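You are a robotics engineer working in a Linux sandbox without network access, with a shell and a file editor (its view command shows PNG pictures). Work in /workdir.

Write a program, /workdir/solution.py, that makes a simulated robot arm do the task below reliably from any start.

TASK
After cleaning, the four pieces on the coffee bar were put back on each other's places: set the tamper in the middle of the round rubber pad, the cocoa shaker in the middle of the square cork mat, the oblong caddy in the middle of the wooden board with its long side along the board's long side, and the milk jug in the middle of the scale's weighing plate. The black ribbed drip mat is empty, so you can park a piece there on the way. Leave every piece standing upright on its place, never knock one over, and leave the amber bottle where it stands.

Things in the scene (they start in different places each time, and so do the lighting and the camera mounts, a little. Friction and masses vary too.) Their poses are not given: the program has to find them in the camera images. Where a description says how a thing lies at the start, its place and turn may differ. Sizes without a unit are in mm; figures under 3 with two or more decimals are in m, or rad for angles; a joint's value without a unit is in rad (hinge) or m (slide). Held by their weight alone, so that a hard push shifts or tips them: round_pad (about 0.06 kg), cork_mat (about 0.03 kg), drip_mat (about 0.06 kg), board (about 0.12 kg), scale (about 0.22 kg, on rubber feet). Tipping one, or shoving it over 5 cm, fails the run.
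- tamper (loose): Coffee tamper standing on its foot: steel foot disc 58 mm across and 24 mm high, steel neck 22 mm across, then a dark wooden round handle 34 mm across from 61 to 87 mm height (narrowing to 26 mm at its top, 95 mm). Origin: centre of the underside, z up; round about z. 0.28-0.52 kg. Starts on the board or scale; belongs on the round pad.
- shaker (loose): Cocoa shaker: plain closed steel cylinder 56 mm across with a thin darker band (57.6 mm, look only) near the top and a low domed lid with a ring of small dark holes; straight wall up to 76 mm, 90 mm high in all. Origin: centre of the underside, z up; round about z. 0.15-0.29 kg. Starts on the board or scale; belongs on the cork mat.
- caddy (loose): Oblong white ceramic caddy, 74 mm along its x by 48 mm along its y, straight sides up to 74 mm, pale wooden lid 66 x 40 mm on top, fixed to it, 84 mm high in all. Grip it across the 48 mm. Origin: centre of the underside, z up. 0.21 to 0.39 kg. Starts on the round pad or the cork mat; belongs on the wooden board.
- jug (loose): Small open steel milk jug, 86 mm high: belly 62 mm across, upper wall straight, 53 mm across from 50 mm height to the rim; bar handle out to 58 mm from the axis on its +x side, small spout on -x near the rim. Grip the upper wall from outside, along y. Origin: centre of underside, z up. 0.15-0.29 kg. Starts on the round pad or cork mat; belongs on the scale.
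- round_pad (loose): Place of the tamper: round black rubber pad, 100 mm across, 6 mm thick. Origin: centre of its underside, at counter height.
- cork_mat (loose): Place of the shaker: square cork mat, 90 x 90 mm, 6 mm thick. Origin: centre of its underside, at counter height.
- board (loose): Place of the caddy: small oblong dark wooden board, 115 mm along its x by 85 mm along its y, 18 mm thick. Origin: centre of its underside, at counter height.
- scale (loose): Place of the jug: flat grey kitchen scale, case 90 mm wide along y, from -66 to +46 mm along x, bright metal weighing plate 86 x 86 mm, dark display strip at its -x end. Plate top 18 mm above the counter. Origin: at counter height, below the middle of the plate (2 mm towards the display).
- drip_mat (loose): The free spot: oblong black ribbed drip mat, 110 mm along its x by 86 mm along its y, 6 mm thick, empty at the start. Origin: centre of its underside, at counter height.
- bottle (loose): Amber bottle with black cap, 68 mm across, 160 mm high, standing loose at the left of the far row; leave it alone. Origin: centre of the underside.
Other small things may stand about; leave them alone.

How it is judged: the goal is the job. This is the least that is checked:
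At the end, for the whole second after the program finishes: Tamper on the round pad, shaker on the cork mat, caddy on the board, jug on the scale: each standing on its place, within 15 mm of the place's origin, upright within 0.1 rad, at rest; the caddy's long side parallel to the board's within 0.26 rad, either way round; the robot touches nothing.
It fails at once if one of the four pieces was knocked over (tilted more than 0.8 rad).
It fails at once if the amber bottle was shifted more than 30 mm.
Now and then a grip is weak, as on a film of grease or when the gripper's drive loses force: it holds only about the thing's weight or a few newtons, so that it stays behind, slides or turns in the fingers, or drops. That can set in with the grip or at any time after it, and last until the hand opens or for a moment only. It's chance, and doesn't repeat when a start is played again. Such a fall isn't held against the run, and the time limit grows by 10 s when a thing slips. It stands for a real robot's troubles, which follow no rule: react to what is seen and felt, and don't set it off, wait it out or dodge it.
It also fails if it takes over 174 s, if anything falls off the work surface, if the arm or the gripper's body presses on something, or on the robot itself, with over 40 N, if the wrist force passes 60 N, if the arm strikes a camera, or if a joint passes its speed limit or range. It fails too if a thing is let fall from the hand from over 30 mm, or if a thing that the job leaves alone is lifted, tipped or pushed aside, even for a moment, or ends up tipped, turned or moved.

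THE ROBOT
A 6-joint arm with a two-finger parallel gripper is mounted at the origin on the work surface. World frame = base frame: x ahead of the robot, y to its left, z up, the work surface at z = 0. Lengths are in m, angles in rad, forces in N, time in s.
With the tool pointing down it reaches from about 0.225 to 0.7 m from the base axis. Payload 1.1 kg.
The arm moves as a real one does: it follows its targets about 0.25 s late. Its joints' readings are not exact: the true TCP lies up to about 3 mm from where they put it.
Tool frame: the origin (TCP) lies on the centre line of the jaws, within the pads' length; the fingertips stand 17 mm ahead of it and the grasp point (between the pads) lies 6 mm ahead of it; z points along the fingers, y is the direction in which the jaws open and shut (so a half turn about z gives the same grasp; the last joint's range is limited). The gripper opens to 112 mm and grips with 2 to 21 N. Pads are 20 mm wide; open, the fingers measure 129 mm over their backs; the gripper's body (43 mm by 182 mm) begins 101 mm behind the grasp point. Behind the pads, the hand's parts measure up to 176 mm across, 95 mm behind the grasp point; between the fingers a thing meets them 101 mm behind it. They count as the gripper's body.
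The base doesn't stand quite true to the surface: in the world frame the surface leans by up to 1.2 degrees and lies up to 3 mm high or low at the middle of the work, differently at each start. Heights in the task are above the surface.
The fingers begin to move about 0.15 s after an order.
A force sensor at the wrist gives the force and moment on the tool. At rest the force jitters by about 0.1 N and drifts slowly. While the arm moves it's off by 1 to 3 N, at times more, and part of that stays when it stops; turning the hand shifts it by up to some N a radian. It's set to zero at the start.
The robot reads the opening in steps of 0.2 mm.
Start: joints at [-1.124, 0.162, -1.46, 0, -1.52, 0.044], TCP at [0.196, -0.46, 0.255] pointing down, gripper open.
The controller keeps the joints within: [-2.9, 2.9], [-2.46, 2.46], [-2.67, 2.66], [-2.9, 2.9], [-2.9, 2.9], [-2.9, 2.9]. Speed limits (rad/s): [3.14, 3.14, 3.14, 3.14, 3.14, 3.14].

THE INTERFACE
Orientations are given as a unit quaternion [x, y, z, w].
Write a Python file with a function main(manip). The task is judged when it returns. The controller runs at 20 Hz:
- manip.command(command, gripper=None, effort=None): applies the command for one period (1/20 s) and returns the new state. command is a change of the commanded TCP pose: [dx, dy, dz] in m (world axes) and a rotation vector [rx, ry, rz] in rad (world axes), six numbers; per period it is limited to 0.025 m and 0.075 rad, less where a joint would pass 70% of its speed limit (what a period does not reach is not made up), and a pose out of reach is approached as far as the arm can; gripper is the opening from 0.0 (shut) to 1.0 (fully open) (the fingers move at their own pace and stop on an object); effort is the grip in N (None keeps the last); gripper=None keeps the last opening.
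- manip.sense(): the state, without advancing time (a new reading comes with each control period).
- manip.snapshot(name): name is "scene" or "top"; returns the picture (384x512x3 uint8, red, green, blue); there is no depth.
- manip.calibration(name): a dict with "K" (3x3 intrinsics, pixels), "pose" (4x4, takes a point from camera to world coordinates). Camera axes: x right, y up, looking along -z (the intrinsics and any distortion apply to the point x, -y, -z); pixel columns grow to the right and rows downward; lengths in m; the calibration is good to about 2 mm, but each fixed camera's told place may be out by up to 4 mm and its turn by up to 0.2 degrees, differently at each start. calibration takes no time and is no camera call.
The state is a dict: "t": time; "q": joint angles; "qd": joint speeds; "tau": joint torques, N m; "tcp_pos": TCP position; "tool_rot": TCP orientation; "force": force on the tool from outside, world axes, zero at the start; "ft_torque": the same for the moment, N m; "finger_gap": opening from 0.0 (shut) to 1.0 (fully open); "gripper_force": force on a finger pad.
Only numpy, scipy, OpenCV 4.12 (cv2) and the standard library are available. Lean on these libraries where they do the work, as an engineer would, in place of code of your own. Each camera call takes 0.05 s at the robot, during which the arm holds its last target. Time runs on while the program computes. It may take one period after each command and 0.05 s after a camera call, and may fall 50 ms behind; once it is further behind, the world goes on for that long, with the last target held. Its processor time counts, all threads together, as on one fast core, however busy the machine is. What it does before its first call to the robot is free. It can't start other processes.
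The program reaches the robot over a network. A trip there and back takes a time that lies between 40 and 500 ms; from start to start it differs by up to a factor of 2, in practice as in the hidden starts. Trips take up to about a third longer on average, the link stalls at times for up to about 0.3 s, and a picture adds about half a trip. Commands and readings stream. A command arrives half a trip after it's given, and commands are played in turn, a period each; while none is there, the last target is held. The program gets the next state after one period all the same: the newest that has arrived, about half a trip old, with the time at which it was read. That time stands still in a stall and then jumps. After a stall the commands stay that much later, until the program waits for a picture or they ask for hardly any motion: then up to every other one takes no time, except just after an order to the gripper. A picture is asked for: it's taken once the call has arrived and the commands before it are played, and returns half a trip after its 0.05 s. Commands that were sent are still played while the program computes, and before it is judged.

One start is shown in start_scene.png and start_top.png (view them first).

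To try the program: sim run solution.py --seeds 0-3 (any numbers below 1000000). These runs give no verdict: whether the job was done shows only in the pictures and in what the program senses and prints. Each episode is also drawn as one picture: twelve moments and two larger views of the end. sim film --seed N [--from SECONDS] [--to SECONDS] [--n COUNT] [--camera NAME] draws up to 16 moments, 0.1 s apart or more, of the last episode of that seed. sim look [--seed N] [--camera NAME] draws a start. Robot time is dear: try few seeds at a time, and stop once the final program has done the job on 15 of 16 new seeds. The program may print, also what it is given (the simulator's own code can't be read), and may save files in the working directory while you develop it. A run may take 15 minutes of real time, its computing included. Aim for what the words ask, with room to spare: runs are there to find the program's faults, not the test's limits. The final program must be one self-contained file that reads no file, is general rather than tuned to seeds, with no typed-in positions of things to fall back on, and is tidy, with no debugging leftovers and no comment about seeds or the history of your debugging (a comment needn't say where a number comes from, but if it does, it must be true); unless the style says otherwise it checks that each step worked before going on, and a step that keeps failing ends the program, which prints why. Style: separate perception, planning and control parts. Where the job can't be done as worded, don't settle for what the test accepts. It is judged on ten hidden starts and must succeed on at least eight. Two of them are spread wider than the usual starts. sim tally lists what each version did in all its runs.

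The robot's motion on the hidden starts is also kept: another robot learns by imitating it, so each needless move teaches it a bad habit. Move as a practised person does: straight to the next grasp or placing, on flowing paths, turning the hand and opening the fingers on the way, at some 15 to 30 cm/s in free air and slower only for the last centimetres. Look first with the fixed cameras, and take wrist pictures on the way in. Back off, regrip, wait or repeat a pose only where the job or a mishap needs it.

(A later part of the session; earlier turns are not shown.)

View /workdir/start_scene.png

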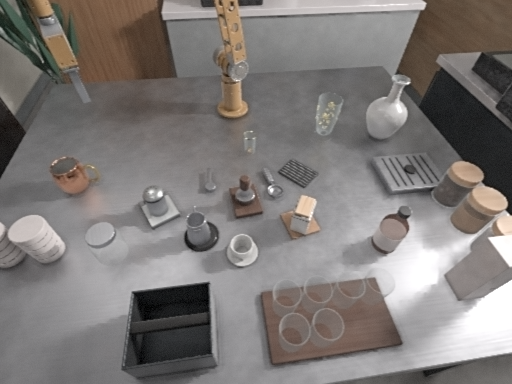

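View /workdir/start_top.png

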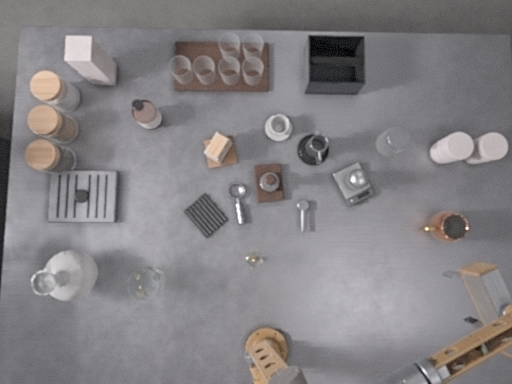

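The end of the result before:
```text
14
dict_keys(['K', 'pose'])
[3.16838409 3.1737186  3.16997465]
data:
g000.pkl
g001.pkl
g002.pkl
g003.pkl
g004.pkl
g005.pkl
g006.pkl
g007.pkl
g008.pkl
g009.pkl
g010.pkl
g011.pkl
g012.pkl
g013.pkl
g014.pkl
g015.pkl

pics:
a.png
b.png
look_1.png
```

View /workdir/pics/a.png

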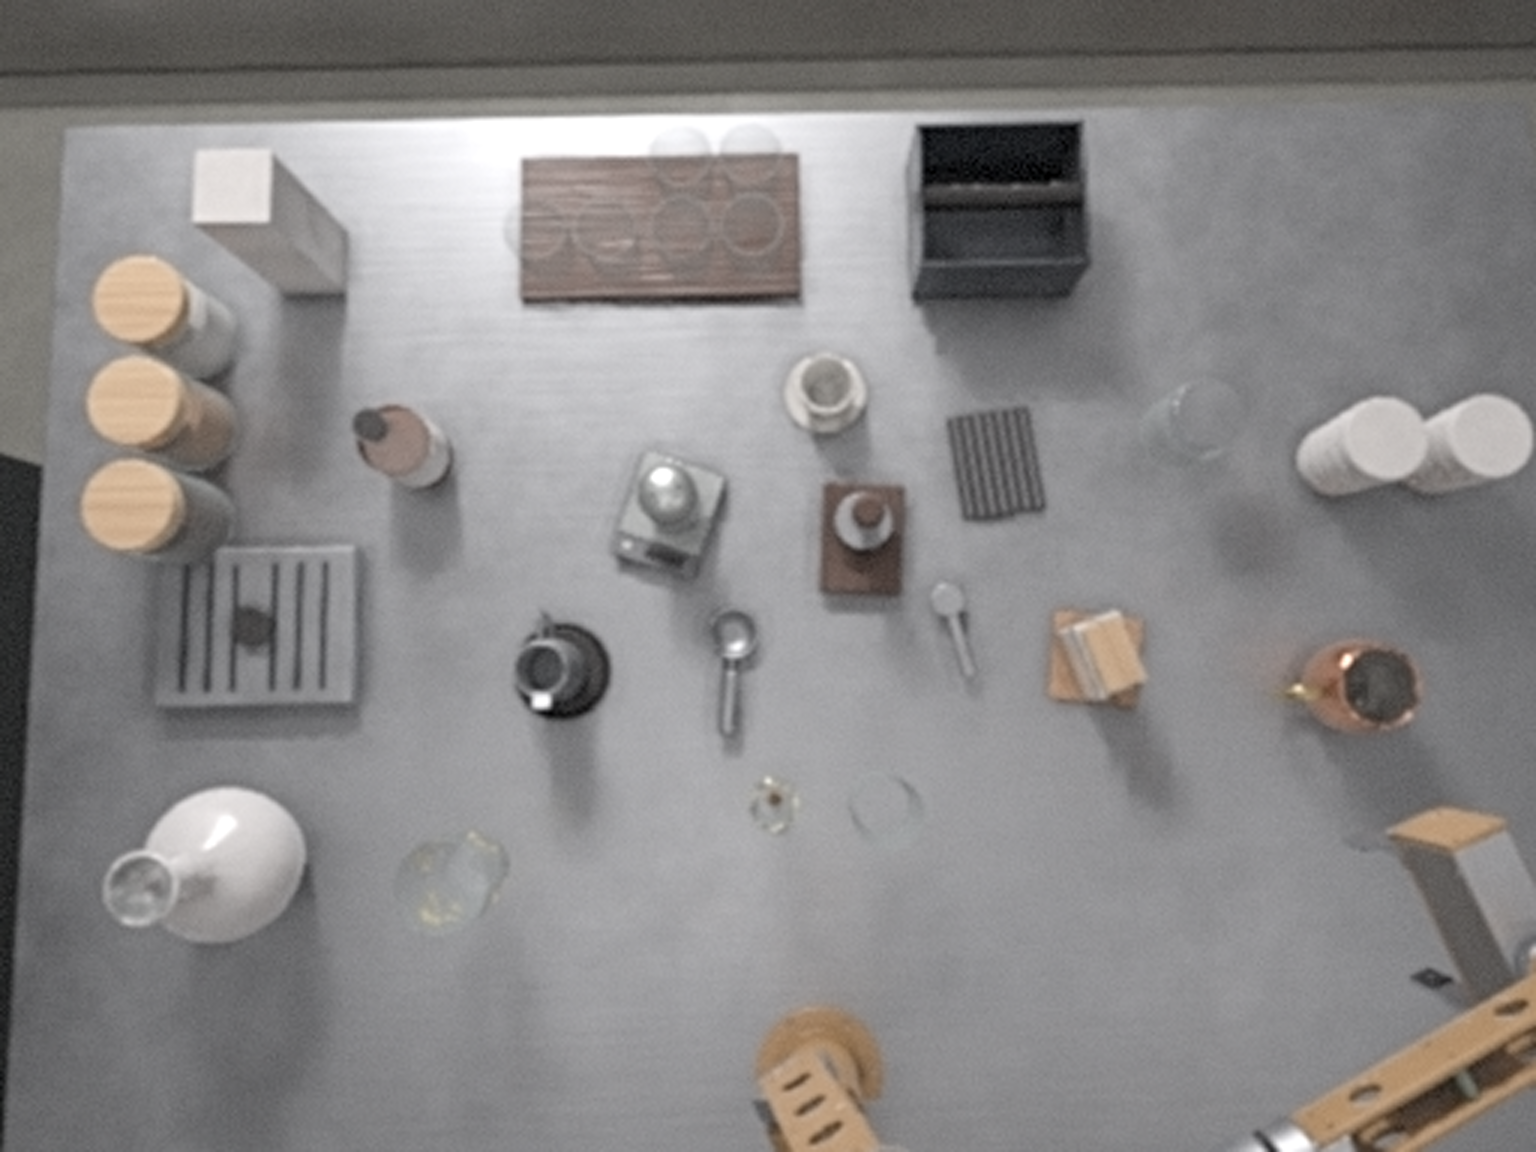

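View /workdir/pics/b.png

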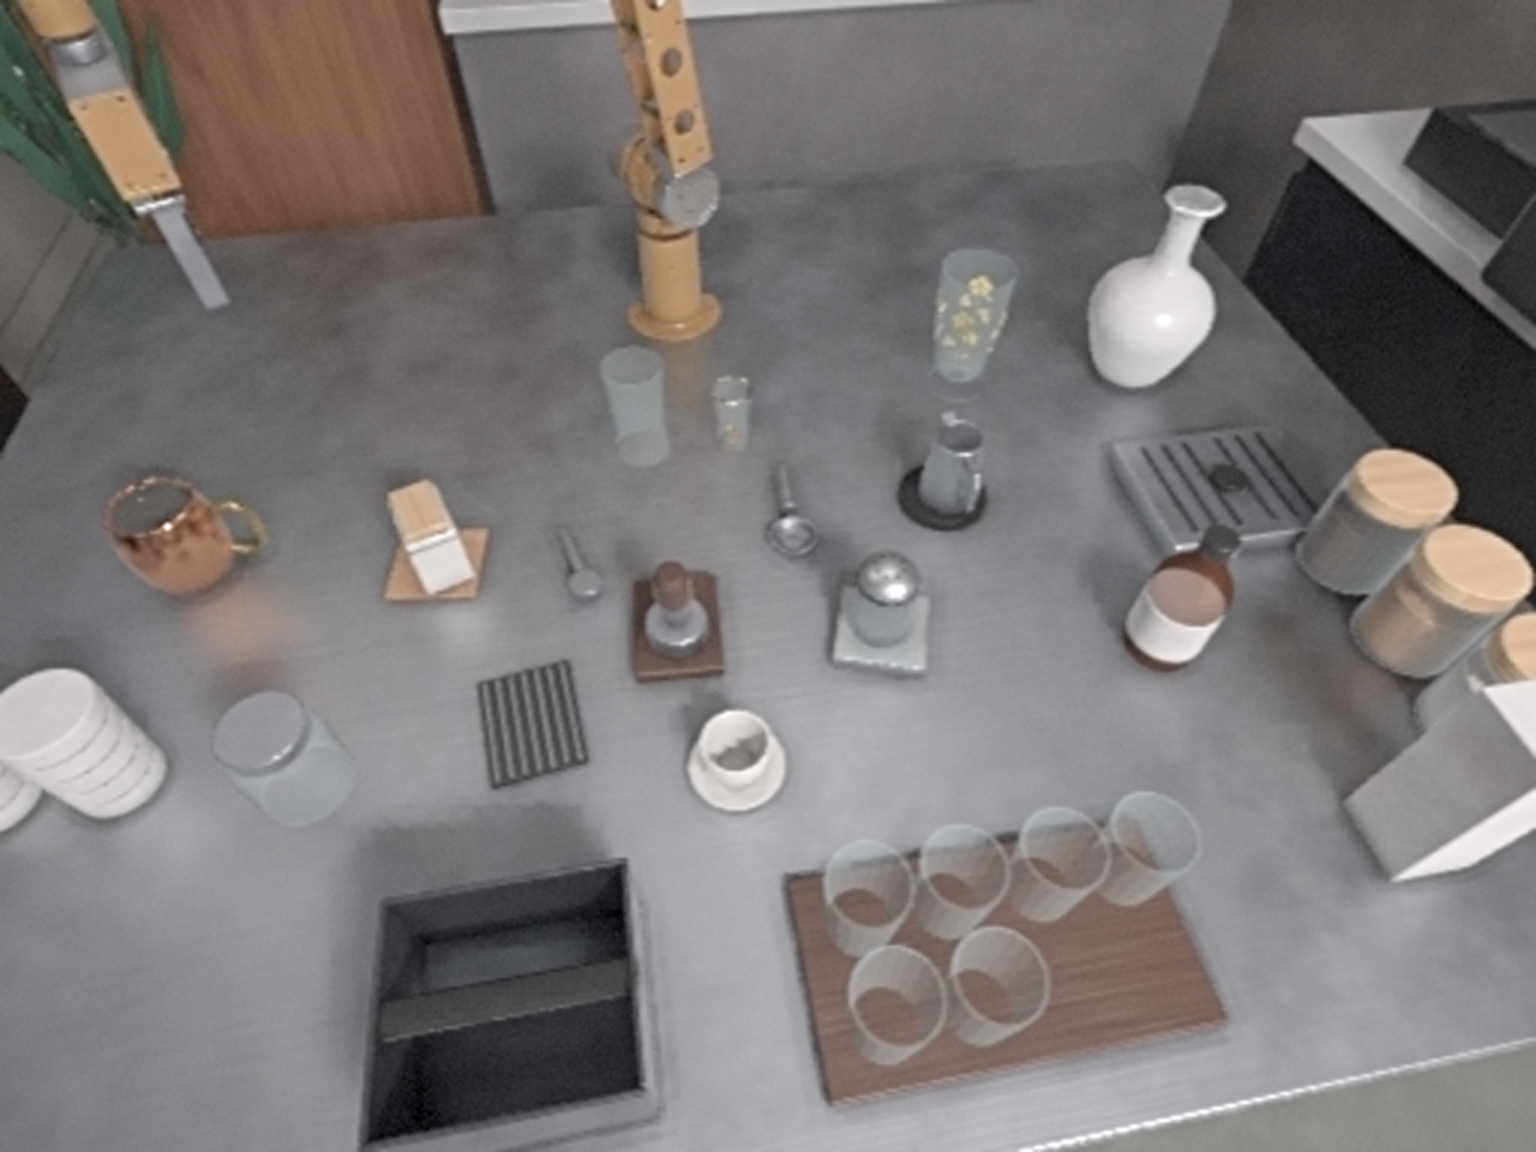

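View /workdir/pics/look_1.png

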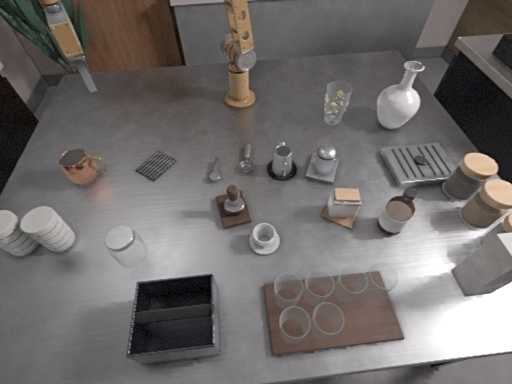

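```bash
cd /workdir; cat > v2.py <<'E'
import pickle,cv2,numpy as np,sys
def proj(cal,P):
    T=np.linalg.inv(cal['pose']); c=P@T[:3,:3].T+T[:3,3]; c=c*[1,-1,-1]; u=c@cal['K'].T; return u[...,:2]/u[...,2:]
def rect(d,n,z=0.01,res=0.00125):
    xs=np.arange(0.72,0.12,-res); ys=np.arange(0.5,-0.5,-res)
    X,Y=np.meshgrid(xs,ys,indexing='ij'); uv=proj(d[n+'_cal'],np.stack([X,Y,X*0+z],-1)).astype('f4')
    im=((d[n].astype('f4')+d[n+'2'])/2)
    return cv2.remap(im,uv[...,0],uv[...,1],cv2.INTER_CUBIC).clip(0,255).astype('u1')
if __name__=='__main__':
  for j in range(2):
    ims=[rect(pickle.load(open('data/g%03d.pkl'%k,'rb')),'top') for k in range(8*j,8*j+8)]
    cv2.imwrite('pics/t%d.png'%j,np.vstack([np.hstack(ims[i:i+2]) for i in range(0,8,2)])[...,::-1])
E
python3 v2.py
```

View /workdir/pics/t0.png

View /workdir/pics/t1.png

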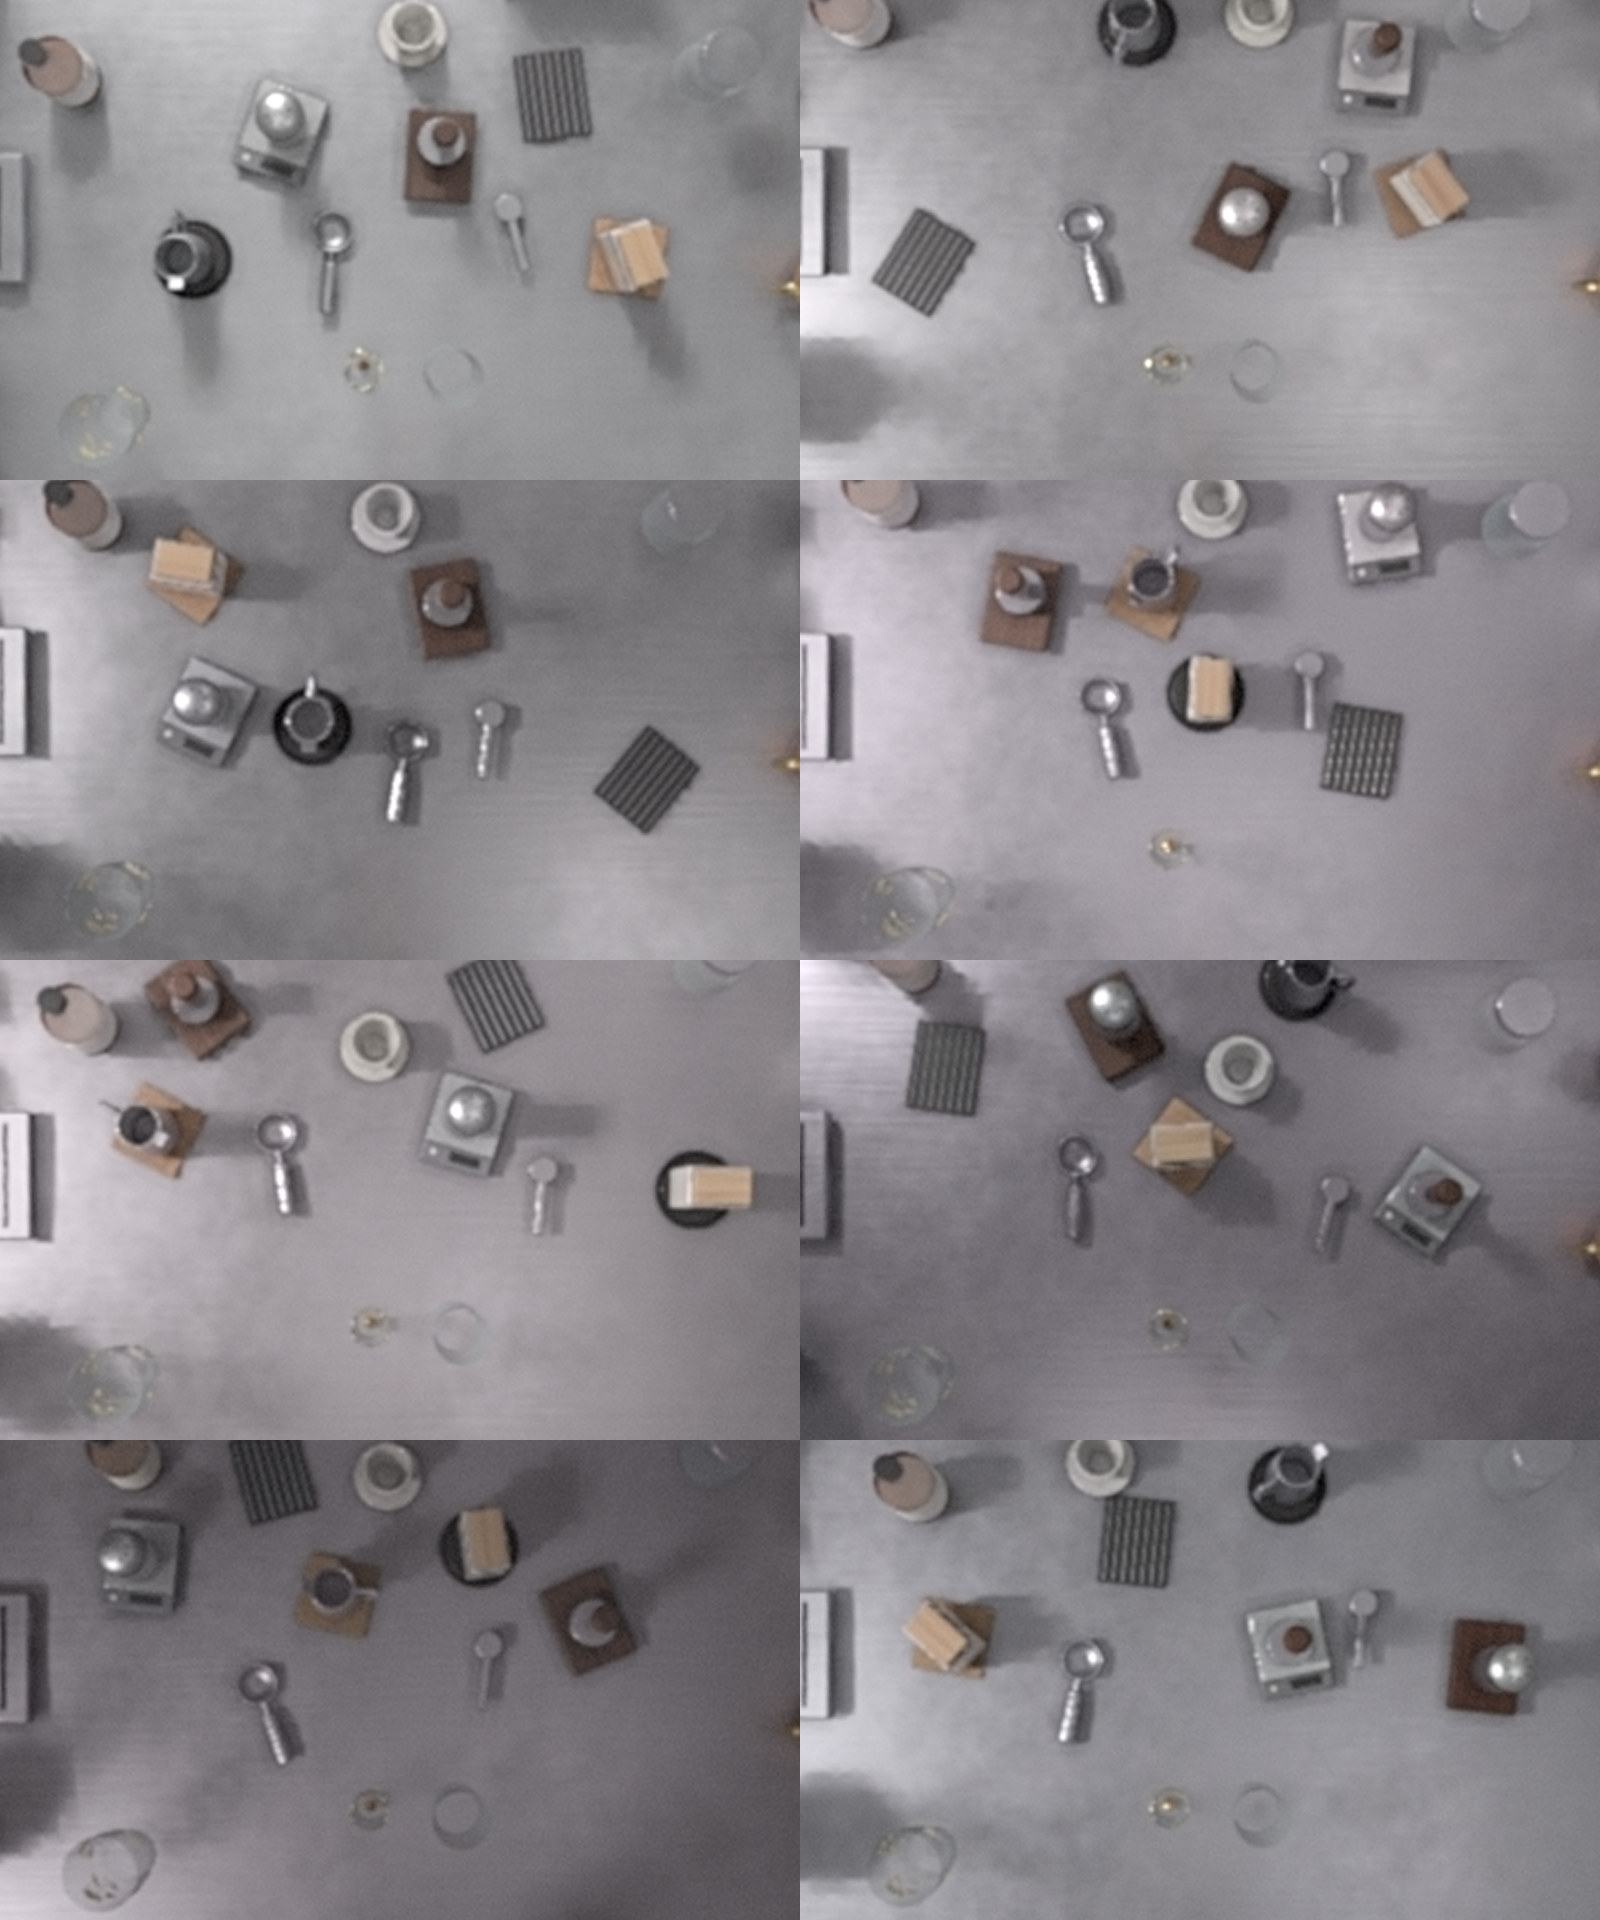

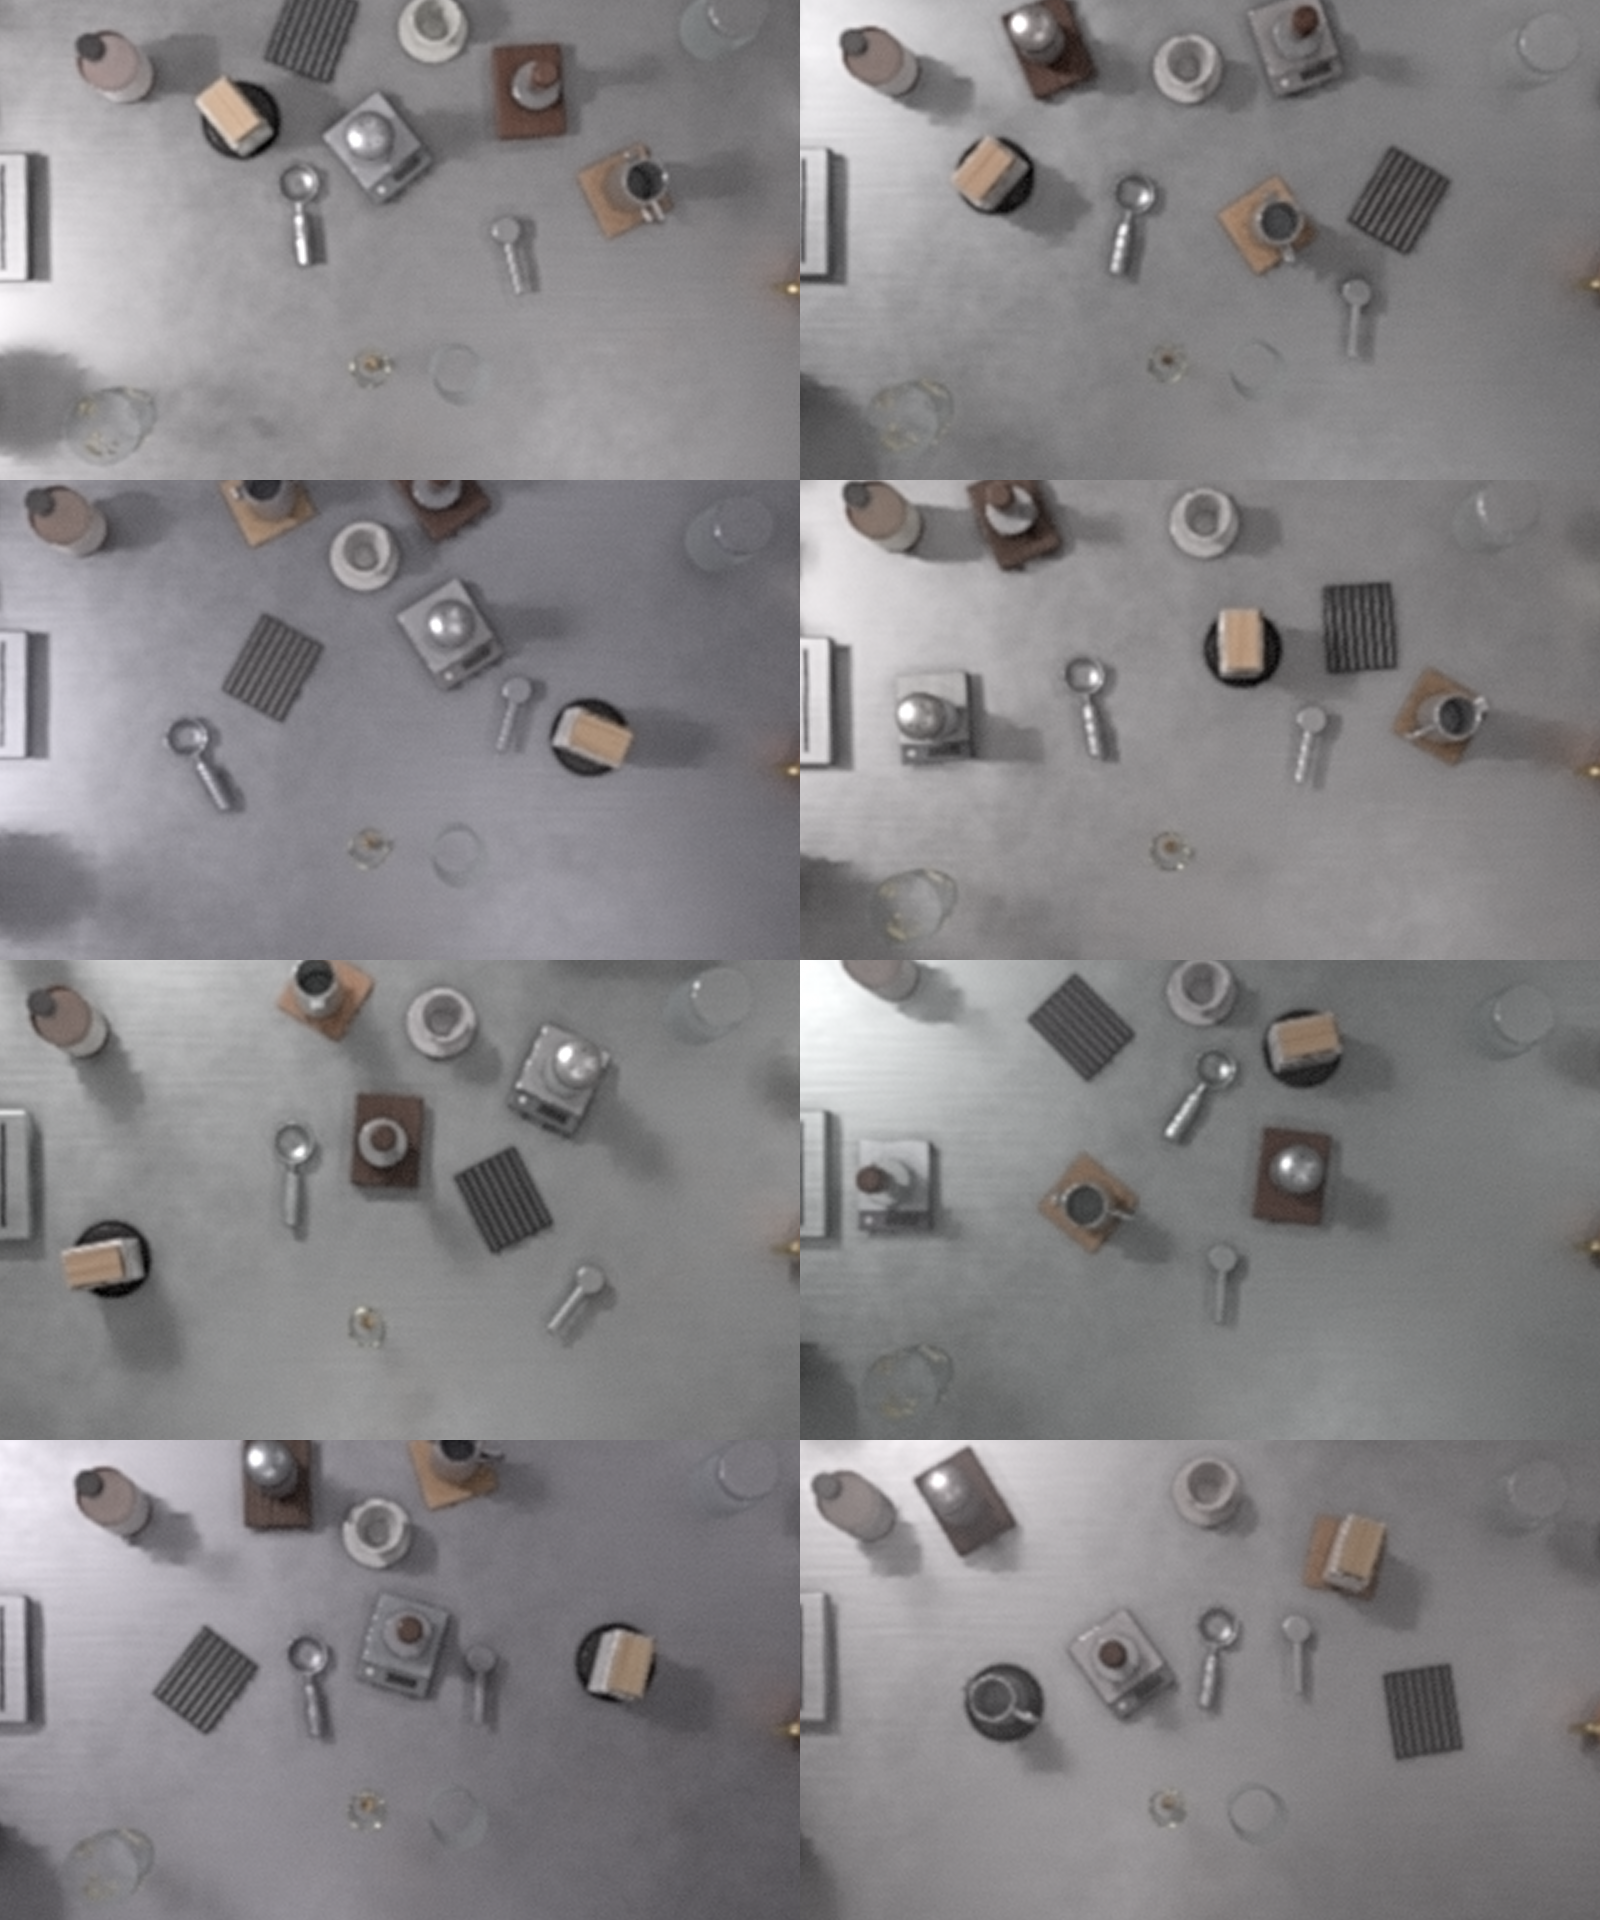

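```bash
cd /workdir; mkdir -p logs; cat > probe.py <<'E'
import numpy as np, pickle
from scipy.spatial.transform import Rotation as R
def main(m):
    log=[]; pics=[]
    s=m.sense(); st={'p':s['tcp_pos'].copy(),'R':R.from_quat(s['tool_rot'])}
    def go(p,yaw,T,tilt=(0,0,0),g=None,hold=10):
        R1=R.from_rotvec(tilt)*R.from_euler('z',yaw)*R.from_euler('x',np.pi); p0=st['p'].copy(); rv=(R1*st['R'].inv()).as_rotvec(); n=int(T*20); a=0
        for i in range(1,n+hold+1):
            u=min(1,i/n); b=u**3*(10-15*u+6*u*u); d=np.r_[(np.array(p)-p0)*(b-a),rv*(b-a)]; a=b
            s=m.command(d,gripper=g); s=dict(s); s['cmd']=p0+(np.array(p)-p0)*b; s['g']=g; log.append(s)
        st['p']=np.array(p,float); st['R']=R1
    def pic():
        pics.append((m.sense(),m.snapshot('top'),m.snapshot('scene')))
    go([0.5,-0.1,0.27],0,2.5); pic()
    go([0.5,-0.1,0.27],0,0.1,g=0.0,hold=40); pic()
    go([0.45,0.1,0.30],1.2,2,tilt=(0.4,0,0),g=0.6)
    go([0.55,0.0,0.28],-0.6,2.5,tilt=(-0.3,-0.4,0),g=1.0)
    go([0.62,0.0,0.22],0,1.5); pic()
    go([0.70,0.0,0.22],0,1.5)
    go([0.76,0.0,0.22],0,1.5)
    pickle.dump((log,pics,m.calibration('top'),m.calibration('scene')),open('logs/probe.pkl','wb'))
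E
sim run probe.py --seeds 0; cat > a.py <<'E'
import pickle,numpy as np,cv2
np.set_printoptions(precision=4,suppress=True,linewidth=200)
log,pics,ct,cs=pickle.load(open('logs/probe.pkl','rb'))
for i,s in enumerate(log):
    if i%4==0 or 60<i<90: print(i,round(s['t'],3),s['cmd'],s['tcp_pos'],s['q'].round(2),s['force'].round(1),round(s['finger_gap'],3),round(s['gripper_force'],1))
cv2.imwrite('pics/a.png',np.vstack([np.hstack([p[1],p[2]]) for p in pics])[...,::-1])
E
python3 a.py
```

View /workdir/pics/a.png

```text
seed 0: ran (19.28 s)
  peaks (forces smoothed over 0.04 s; joint_speed as a share of its limit): {'wrist_N': 0.69, 'joint_speed': 0.56}
seed 0 drawn, picture: /workdir/pics/film_17_0.png
1 run
0 0.0 [ 0.1975 -0.4582  0.2553] [ 0.1975 -0.4582  0.2553] [-1.12  0.16 -1.46  0.   -1.52  0.04] [0. 0. 0.] 1.0 0.0
4 0.192 [ 0.2001 -0.4551  0.2555] [ 0.1975 -0.4582  0.2554] [-1.12  0.16 -1.46  0.   -1.52  0.04] [0.1 0.1 0. ] 1.0 0.0
8 0.4 [ 0.2107 -0.4425  0.256 ] [ 0.1977 -0.4583  0.2563] [-1.12  0.16 -1.46  0.   -1.52  0.04] [-0.3 -0.1  0.2] 1.0 0.0
12 0.592 [ 0.2321 -0.4172  0.257 ] [ 0.1999 -0.4557  0.2574] [-1.11  0.15 -1.47 -0.   -1.52  0.04] [-1.8 -0.1 -0.8] 1.0 0.0
16 0.792 [ 0.264  -0.3795  0.2586] [ 0.2136 -0.4397  0.257 ] [-1.07  0.13 -1.49  0.   -1.52  0.03] [-0.9  0.4 -0.7] 1.0 0.0
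20 0.983 [ 0.3041 -0.3319  0.2605] [ 0.2361 -0.4139  0.2579] [-1.01  0.1  -1.52  0.   -1.52  0.01] [-1.2 -0.8 -1.1] 1.0 0.0
24 1.2 [ 0.3487 -0.2791  0.2627] [ 0.2723 -0.373   0.2597] [-0.89  0.06 -1.56  0.   -1.52 -0.01] [ 0.8  1.1 -0.7] 1.0 0.0
28 1.383 [ 0.3933 -0.2263  0.2648] [ 0.309  -0.3298  0.2615] [-0.77  0.03 -1.58  0.   -1.52 -0.03] [0.3 1.8 0.1] 1.0 0.0
32 1.608 [ 0.4335 -0.1788  0.2668] [ 0.3584 -0.2716  0.2629] [-0.6   0.03 -1.59 -0.   -1.52 -0.05] [-0.4  1.7  0.7] 1.0 0.0
36 1.8 [ 0.4654 -0.141   0.2683] [ 0.3981 -0.221   0.2652] [-0.46  0.04 -1.57 -0.   -1.53 -0.07] [-1.2  0.9 -0.5] 1.0 0.0
40 2.0 [ 0.4868 -0.1157  0.2694] [ 0.4352 -0.1757  0.2672] [-0.34  0.08 -1.53 -0.   -1.54 -0.1 ] [-0.4 -0.2  0.2] 1.0 0.0
44 2.208 [ 0.4974 -0.1031  0.2699] [ 0.4666 -0.1389  0.2687] [-0.24  0.12 -1.48 -0.   -1.54 -0.13] [-2.3 -0.   0.1] 1.0 0.0
48 2.392 [ 0.5  -0.1   0.27] [ 0.484  -0.1174  0.2696] [-0.19  0.15 -1.44 -0.   -1.54 -0.14] [-0.8 -0.4 -0.7] 1.0 0.0
52 2.6 [ 0.5  -0.1   0.27] [ 0.4942 -0.1063  0.27  ] [-0.17  0.17 -1.42 -0.   -1.55 -0.15] [-0.7 -0.3 -0.2] 1.0 0.0
56 2.8 [ 0.5  -0.1   0.27] [ 0.4974 -0.1032  0.27  ] [-0.16  0.18 -1.41 -0.   -1.55 -0.15] [-0.4 -0.2 -0.4] 1.0 0.0
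60 3.442 [ 0.5  -0.1   0.27] [ 0.4977 -0.1017  0.2701] [-0.16  0.18 -1.41 -0.   -1.56 -0.15] [-0.6 -0.2 -0.1] 1.0 0.0
61 3.492 [ 0.5  -0.1   0.27] [ 0.4977 -0.1017  0.2701] [-0.16  0.18 -1.41 -0.   -1.56 -0.15] [-0.7 -0.1 -0. ] 1.0 0.0
62 3.542 [ 0.5  -0.1   0.27] [ 0.4978 -0.1017  0.2701] [-0.16  0.18 -1.41 -0.   -1.56 -0.15] [-0.6 -0.3 -0.2] 1.0 0.0
63 3.592 [ 0.5  -0.1   0.27] [ 0.4978 -0.1017  0.2701] [-0.16  0.18 -1.41 -0.   -1.55 -0.15] [-0.8  0.  -0.2] 1.0 0.0
64 3.642 [ 0.5  -0.1   0.27] [ 0.498  -0.1017  0.2701] [-0.16  0.18 -1.4  -0.   -1.55 -0.15] [-0.8 -0.4 -0.4] 1.0 0.0
65 3.7 [ 0.5  -0.1   0.27] [ 0.4981 -0.1017  0.2701] [-0.16  0.18 -1.4  -0.   -1.55 -0.15] [-0.8 -0.2 -0.2] 0.966 0.0
66 3.733 [ 0.5  -0.1   0.27] [ 0.4982 -0.1017  0.2701] [-0.16  0.18 -1.4  -0.   -1.55 -0.15] [-0.7 -0.1 -0.4] 0.934 0.0
67 3.792 [ 0.5  -0.1   0.27] [ 0.4982 -0.1017  0.2701] [-0.16  0.18 -1.4  -0.   -1.55 -0.15] [-0.6 -0.2 -0.2] 0.869 0.0
68 3.842 [ 0.5  -0.1   0.27] [ 0.4983 -0.1017  0.2701] [-0.16  0.18 -1.4  -0.   -1.55 -0.15] [-0.8 -0.4 -0.3] 0.812 0.0
69 3.892 [ 0.5  -0.1   0.27] [ 0.4983 -0.1017  0.2701] [-0.16  0.18 -1.4  -0.   -1.55 -0.15] [-0.7 -0.2 -0.4] 0.752 0.0
70 3.95 [ 0.5  -0.1   0.27] [ 0.4983 -0.1017  0.2701] [-0.16  0.18 -1.4  -0.   -1.55 -0.15] [-0.7 -0.2 -0.3] 0.681 0.0
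71 3.992 [ 0.5  -0.1   0.27] [ 0.4982 -0.1017  0.2701] [-0.16  0.18 -1.4  -0.   -1.55 -0.15] [-0.7  0.1 -0.2] 0.632 0.0
72 4.042 [ 0.5  -0.1   0.27] [ 0.4983 -0.1017  0.2701] [-0.16  0.18 -1.4  -0.   -1.55 -0.15] [-0.6 -0.1 -0.1] 0.572 0.0
73 4.092 [ 0.5  -0.1   0.27] [ 0.4983 -0.1017  0.2701] [-0.16  0.18 -1.4  -0.   -1.55 -0.15] [-0.8  0.  -0.2] 0.512 0.0
74 4.142 [ 0.5  -0.1   0.27] [ 0.4984 -0.1017  0.2701] [-0.16  0.18 -1.4  -0.   -1.55 -0.15] [-1.  -0.4 -0.3] 0.452 0.0
75 4.167 [ 0.5  -0.1   0.27] [ 0.4984 -0.1017  0.2701] [-0.16  0.18 -1.4  -0.   -1.55 -0.15] [-1.  -0.2 -0.2] 0.422 0.0
76 4.25 [ 0.5  -0.1   0.27] [ 0.4984 -0.1017  0.2701] [-0.16  0.18 -1.4  -0.   -1.55 -0.15] [-0.7 -0.  -0.1] 0.321 0.0
77 4.283 [ 0.5  -0.1   0.27] [ 0.4984 -0.1017  0.2701] [-0.16  0.18 -1.4  -0.   -1.55 -0.15] [-0.7 -0.1 -0.4] 0.283 0.0
78 4.342 [ 0.5  -0.1   0.27] [ 0.4985 -0.1017  0.2701] [-0.16  0.18 -1.4  -0.   -1.55 -0.15] [-0.7 -0.1 -0.3] 0.212 0.0
79 4.392 [ 0.5  -0.1   0.27] [ 0.4985 -0.1018  0.2701] [-0.16  0.18 -1.4  -0.   -1.55 -0.15] [-0.7 -0.2 -0.2] 0.152 0.0
80 4.45 [ 0.5  -0.1   0.27] [ 0.4985 -0.1018  0.2701] [-0.16  0.18 -1.4  -0.   -1.55 -0.15] [-0.7  0.  -0.3] 0.081 0.0
81 4.5 [ 0.5  -0.1   0.27] [ 0.4985 -0.1018  0.2701] [-0.16  0.18 -1.4  -0.   -1.55 -0.15] [-0.6 -0.1 -0.2] 0.03 0.0
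82 4.533 [ 0.5  -0.1   0.27] [ 0.4985 -0.1018  0.2701] [-0.16  0.18 -1.4  -0.   -1.55 -0.15] [-0.8 -0.  -0.5] 0.015 0.0
83 4.6 [ 0.5  -0.1   0.27] [ 0.4985 -0.1018  0.2701] [-0.16  0.18 -1.4  -0.   -1.55 -0.15] [-0.6 -0.  -0.3] 0.004 0.0
84 4.642 [ 0.5  -0.1   0.27] [ 0.4985 -0.1018  0.2701] [-0.16  0.18 -1.4  -0.   -1.55 -0.15] [-0.6 -0.3 -0.2] 0.004 0.0
85 4.683 [ 0.5  -0.1   0.27] [ 0.4985 -0.1018  0.2701] [-0.16  0.18 -1.4  -0.   -1.55 -0.15] [-1.  -0.3  0.1] 0.004 0.0
86 4.75 [ 0.5  -0.1   0.27] [ 0.4985 -0.1018  0.2701] [-0.16  0.18 -1.4  -0.   -1.55 -0.15] [-0.7 -0.3  0. ] 0.004 0.0
87 4.775 [ 0.5  -0.1   0.27] [ 0.4985 -0.1018  0.2701] [-0.16  0.18 -1.4  -0.   -1.55 -0.15] [-0.8 -0.3 -0.2] 0.004 0.0
88 4.842 [ 0.5  -0.1   0.27] [ 0.4985 -0.1018  0.2701] [-0.16  0.18 -1.4  -0.   -1.55 -0.15] [-0.7  0.1 -0.1] 0.004 0.0
89 4.883 [ 0.5  -0.1   0.27] [ 0.4985 -0.1018  0.2701] [-0.16  0.18 -1.4  -0.   -1.55 -0.15] [-0.9 -0.1 -0.3] 0.004 0.0
92 5.042 [ 0.5  -0.1   0.27] [ 0.4985 -0.1018  0.2701] [-0.16  0.18 -1.4  -0.   -1.55 -0.15] [-1.  -0.5 -0.3] 0.004 0.0
96 5.233 [ 0.5  -0.1   0.27] [ 0.4985 -0.1018  0.2701] [-0.16  0.18 -1.4  -0.   -1.55 -0.15] [-0.7 -0.2 -0.1] 0.004 0.0
100 5.442 [ 0.5  -0.1   0.27] [ 0.4985 -0.1018  0.2701] [-0.16  0.18 -1.4  -0.   -1.55 -0.15] [-1. -0. -0.] 0.004 0.0
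104 6.067 [ 0.4998 -0.0992  0.2701] [ 0.4985 -0.1018  0.2701] [-0.16  0.18 -1.4  -0.   -1.55 -0.15] [-0.7 -0.1 -0. ] 0.004 0.0
108 6.267 [ 0.498  -0.0919  0.2712] [ 0.4986 -0.1017  0.2701] [-0.16  0.18 -1.4  -0.   -1.55 -0.16] [-0.9 -0.5 -0.3] 0.062 0.0
112 6.467 [ 0.4934 -0.0737  0.2739] [ 0.4996 -0.0988  0.2707] [-0.15  0.18 -1.41  0.   -1.55 -0.17] [-1.2 -0.6  0.1] 0.293 0.0
116 6.658 [ 0.4862 -0.045   0.2783] [ 0.4964 -0.0885  0.2723] [-0.15  0.16 -1.42  0.02 -1.54 -0.22] [ 0.7 -0.1 -0.1] 0.523 0.0
120 6.867 [ 0.4773 -0.0094  0.2836] [ 0.4905 -0.0677  0.2755] [-0.13  0.13 -1.45  0.07 -1.54 -0.33] [-0.5 -0.3  1.2] 0.6 0.0
124 7.067 [0.4681 0.0277 0.2892] [ 0.4833 -0.0384  0.2799] [-0.11  0.09 -1.48  0.13 -1.53 -0.48] [-1.2 -0.7  0.5] 0.6 0.0
128 7.267 [0.4599 0.0605 0.2941] [ 0.475  -0.0037  0.2852] [-0.09  0.06 -1.51  0.2  -1.53 -0.66] [-1.6  0.5 -0.3] 0.6 0.0
132 7.475 [0.4539 0.0842 0.2976] [0.4659 0.0327 0.2906] [-0.06  0.03 -1.52  0.27 -1.55 -0.85] [-1.2  0.3  0. ] 0.6 0.0
136 7.667 [0.4508 0.0968 0.2995] [0.4587 0.06   0.2947] [-0.03  0.02 -1.53  0.33 -1.56 -1.  ] [-1.7 -0.  -1.3] 0.6 0.0
140 7.867 [0.45 0.1  0.3 ] [0.4532 0.081  0.2978] [-0.01  0.02 -1.53  0.37 -1.57 -1.11] [-0.4 -0.4  0.4] 0.6 0.0
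144 8.058 [0.45 0.1  0.3 ] [0.4502 0.0921 0.2995] [-0.    0.02 -1.53  0.39 -1.58 -1.16] [-0.4 -0.3 -0.6] 0.6 0.0
148 8.267 [0.45 0.1  0.3 ] [0.4491 0.0966 0.3002] [-0.    0.02 -1.53  0.4  -1.58 -1.18] [-0.7 -0.6 -0.2] 0.6 0.0
152 8.458 [0.45 0.1  0.3 ] [0.4487 0.0977 0.3003] [ 0.    0.02 -1.53  0.4  -1.58 -1.19] [-0.8 -0.7  0. ] 0.6 0.0
156 8.658 [0.4509 0.0991 0.2998] [0.4486 0.098  0.3002] [ 0.    0.02 -1.53  0.4  -1.58 -1.19] [-0.8 -0.9 -0.4] 0.6 0.0
160 8.875 [0.4544 0.0956 0.2991] [0.4487 0.0981 0.2998] [ 0.    0.02 -1.53  0.4  -1.58 -1.19] [-0.8 -0.9 -0.6] 0.769 0.0
164 9.075 [0.4614 0.0886 0.2977] [0.4505 0.0971 0.2995] [ 0.    0.01 -1.54  0.4  -1.57 -1.16] [-0.9 -1.1  0.1] 0.981 0.0
168 9.267 [0.472  0.078  0.2956] [0.4548 0.0926 0.2987] [-0.   -0.   -1.56  0.39 -1.53 -1.09] [-0.  -0.6  0. ] 1.0 0.0
172 9.45 [0.4853 0.0647 0.2929] [0.4618 0.0855 0.2971] [-0.   -0.03 -1.59  0.37 -1.47 -0.98] [-0.6 -0.4  0.5] 1.0 0.0
176 9.667 [0.5  0.05 0.29] [0.473  0.0734 0.2946] [ 0.   -0.07 -1.63  0.32 -1.37 -0.78] [-0.6 -1.3  0.8] 1.0 0.0
180 9.867 [0.5147 0.0353 0.2871] [0.4847 0.0611 0.2917] [ 0.03 -0.1  -1.68  0.24 -1.27 -0.55] [-1.3 -0.7 -0.6] 1.0 0.0
184 10.042 [0.528  0.022  0.2844] [0.4963 0.0493 0.2887] [ 0.07 -0.12 -1.71  0.14 -1.19 -0.28] [-0.7  0.8 -0.7] 1.0 0.0
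188 10.258 [0.5386 0.0114 0.2823] [0.5109 0.0335 0.2867] [ 0.12 -0.12 -1.73 -0.03 -1.12  0.1 ] [-2.2  0.2 -1. ] 1.0 0.0
192 10.475 [0.5456 0.0044 0.2809] [0.5237 0.0198 0.2831] [ 0.17 -0.09 -1.74 -0.19 -1.1   0.44] [0.1 0.  0.3] 1.0 0.0
196 10.65 [0.5491 0.0009 0.2802] [0.5322 0.0111 0.2798] [ 0.2  -0.06 -1.73 -0.29 -1.1   0.66] [ 0.1 -0.7  0.5] 1.0 0.0
200 10.867 [0.55 0.   0.28] [0.5402 0.0038 0.2787] [ 0.22 -0.02 -1.71 -0.37 -1.12  0.84] [-1.1 -0.5 -0.4] 1.0 0.0
204 11.075 [0.55 0.   0.28] [0.5442 0.0001 0.2783] [ 0.23 -0.   -1.7  -0.4  -1.14  0.92] [-0.7  0.1 -1. ] 1.0 0.0
208 11.258 [0.55 0.   0.28] [ 0.5468 -0.0013  0.2794] [ 0.23  0.01 -1.69 -0.42 -1.14  0.95] [-0.8 -0.4 -0.3] 1.0 0.0
212 11.467 [0.55 0.   0.28] [ 0.548  -0.0016  0.2799] [ 0.24  0.01 -1.68 -0.42 -1.15  0.96] [-0.7  0.  -0.8] 1.0 0.0
216 11.667 [0.5525 0.     0.2779] [ 0.5484 -0.0016  0.28  ] [ 0.24  0.01 -1.68 -0.42 -1.15  0.96] [-0.7 -0.1 -0.3] 1.0 0.0
220 11.842 [0.5614 0.     0.2702] [ 0.5492 -0.0011  0.2798] [ 0.24  0.02 -1.68 -0.42 -1.15  0.95] [-0.7 -0.3 -0.3] 1.0 0.0
224 12.058 [0.5764 0.     0.2574] [ 0.5538 -0.0009  0.2757] [ 0.22  0.04 -1.65 -0.38 -1.16  0.87] [-0.5  0.7 -0.7] 1.0 0.0
228 12.275 [0.5936 0.     0.2426] [ 0.5647 -0.0011  0.2661] [ 0.17  0.1  -1.58 -0.29 -1.19  0.7 ] [-0.9  1.  -0.4] 1.0 0.0
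232 12.467 [0.6086 0.     0.2298] [ 0.5788 -0.0014  0.2543] [ 0.13  0.19 -1.48 -0.19 -1.25  0.5 ] [-1.3  1.4  0.3] 1.0 0.0
236 12.667 [0.6175 0.     0.2221] [ 0.5951 -0.0015  0.2408] [ 0.08  0.3  -1.35 -0.1  -1.35  0.3 ] [-1.6 -0.6 -0.5] 1.0 0.0
240 12.867 [0.62 0.   0.22] [ 0.6082 -0.0015  0.2293] [ 0.05  0.4  -1.23 -0.04 -1.44  0.15] [-0.9 -0.3 -0.2] 1.0 0.0
244 13.058 [0.62 0.   0.22] [ 0.6153 -0.0016  0.2227] [ 0.04  0.46 -1.16 -0.02 -1.49  0.07] [-0.3 -0.1  0. ] 1.0 0.0
248 13.267 [0.62 0.   0.22] [ 0.6178 -0.0015  0.2208] [ 0.04  0.48 -1.14 -0.01 -1.52  0.04] [-1.  -0.1 -0.3] 1.0 0.0
252 13.9 [0.62 0.   0.22] [ 0.6185 -0.0018  0.2202] [ 0.03  0.49 -1.13 -0.   -1.53  0.04] [-1.  -0.2  0.1] 1.0 0.0
256 14.092 [0.6228 0.     0.22  ] [ 0.6186 -0.0018  0.2202] [ 0.03  0.49 -1.13 -0.   -1.53  0.04] [-1.1 -0.2 -0.1] 1.0 0.0
260 14.292 [0.633 0.    0.22 ] [ 0.6196 -0.0018  0.2202] [ 0.03  0.49 -1.12 -0.   -1.53  0.04] [-0.9  0.2 -0. ] 1.0 0.0
264 14.5 [0.6501 0.     0.22  ] [ 0.6254 -0.0017  0.2202] [ 0.03  0.51 -1.1  -0.   -1.53  0.04] [-0.7  0.4  0.3] 1.0 0.0
268 14.675 [0.6699 0.     0.22  ] [ 0.6359 -0.0017  0.2203] [ 0.03  0.54 -1.05 -0.   -1.55  0.04] [-0.7  0.1 -0.4] 1.0 0.0
272 14.883 [0.687 0.    0.22 ] [ 0.6536 -0.0018  0.2203] [ 0.03  0.59 -0.97 -0.   -1.57  0.03] [-1.1 -1.  -0.9] 1.0 0.0
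276 15.092 [0.6972 0.     0.22  ] [ 0.6726 -0.0018  0.2202] [ 0.03  0.65 -0.88 -0.   -1.6   0.03] [-1.4  0.6  0.2] 1.0 0.0
280 15.283 [0.7  0.   0.22] [ 0.6884 -0.0017  0.2199] [ 0.03  0.7  -0.81 -0.   -1.62  0.03] [ 0.1  0.1 -0.2] 1.0 0.0
284 15.475 [0.7  0.   0.22] [ 0.6955 -0.0018  0.2198] [ 0.03  0.73 -0.76 -0.   -1.65  0.03] [-0.8 -0.3 -0.3] 1.0 0.0
288 15.683 [0.7  0.   0.22] [ 0.698  -0.0017  0.2201] [ 0.03  0.74 -0.74 -0.   -1.65  0.03] [ 0.1 -0.1 -0.3] 1.0 0.0
292 15.883 [0.7  0.   0.22] [ 0.6985 -0.0017  0.2202] [ 0.03  0.75 -0.74 -0.   -1.66  0.03] [-0.4 -0.1 -0.3] 1.0 0.0
296 16.1 [0.7021 0.     0.22  ] [ 0.6985 -0.0017  0.2202] [ 0.03  0.75 -0.73 -0.   -1.66  0.03] [-0.2  0.2  0. ] 1.0 0.0
300 16.283 [0.7098 0.     0.22  ] [ 0.6985 -0.0018  0.2202] [ 0.03  0.75 -0.73 -0.   -1.66  0.03] [-0.9  0.1 -0.4] 1.0 0.0
304 16.492 [0.7226 0.     0.22  ] [ 0.7023 -0.0018  0.2203] [ 0.03  0.77 -0.7  -0.   -1.67  0.03] [-0.7 -0.  -0.2] 1.0 0.0
308 16.692 [0.7374 0.     0.22  ] [ 0.7112 -0.0018  0.2203] [ 0.03  0.8  -0.65 -0.   -1.69  0.03] [-1.7  0.4 -0.2] 1.0 0.0
312 16.892 [0.7502 0.     0.22  ] [ 0.7236 -0.0017  0.2204] [ 0.03  0.86 -0.55 -0.   -1.73  0.03] [ 0.2 -0.6  0. ] 1.0 0.0
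316 17.092 [0.7579 0.     0.22  ] [ 0.7377 -0.0017  0.2205] [ 0.03  0.93 -0.42 -0.   -1.78  0.03] [-0.5 -0.3  0.6] 1.0 0.0
320 17.283 [0.76 0.   0.22] [ 0.7503 -0.0017  0.2205] [ 0.03  1.02 -0.27 -0.   -1.84  0.03] [-0.7  0.1 -0.1] 1.0 0.0
324 17.492 [0.76 0.   0.22] [ 0.7579 -0.0017  0.2201] [ 0.03  1.11 -0.11 -0.   -1.91  0.03] [-0.6 -0.5 -0.6] 1.0 0.0
328 17.692 [0.76 0.   0.22] [ 0.7591 -0.0017  0.2196] [ 0.03  1.15 -0.04 -0.   -1.95  0.03] [-1.1 -0.2 -0.7] 1.0 0.0
```

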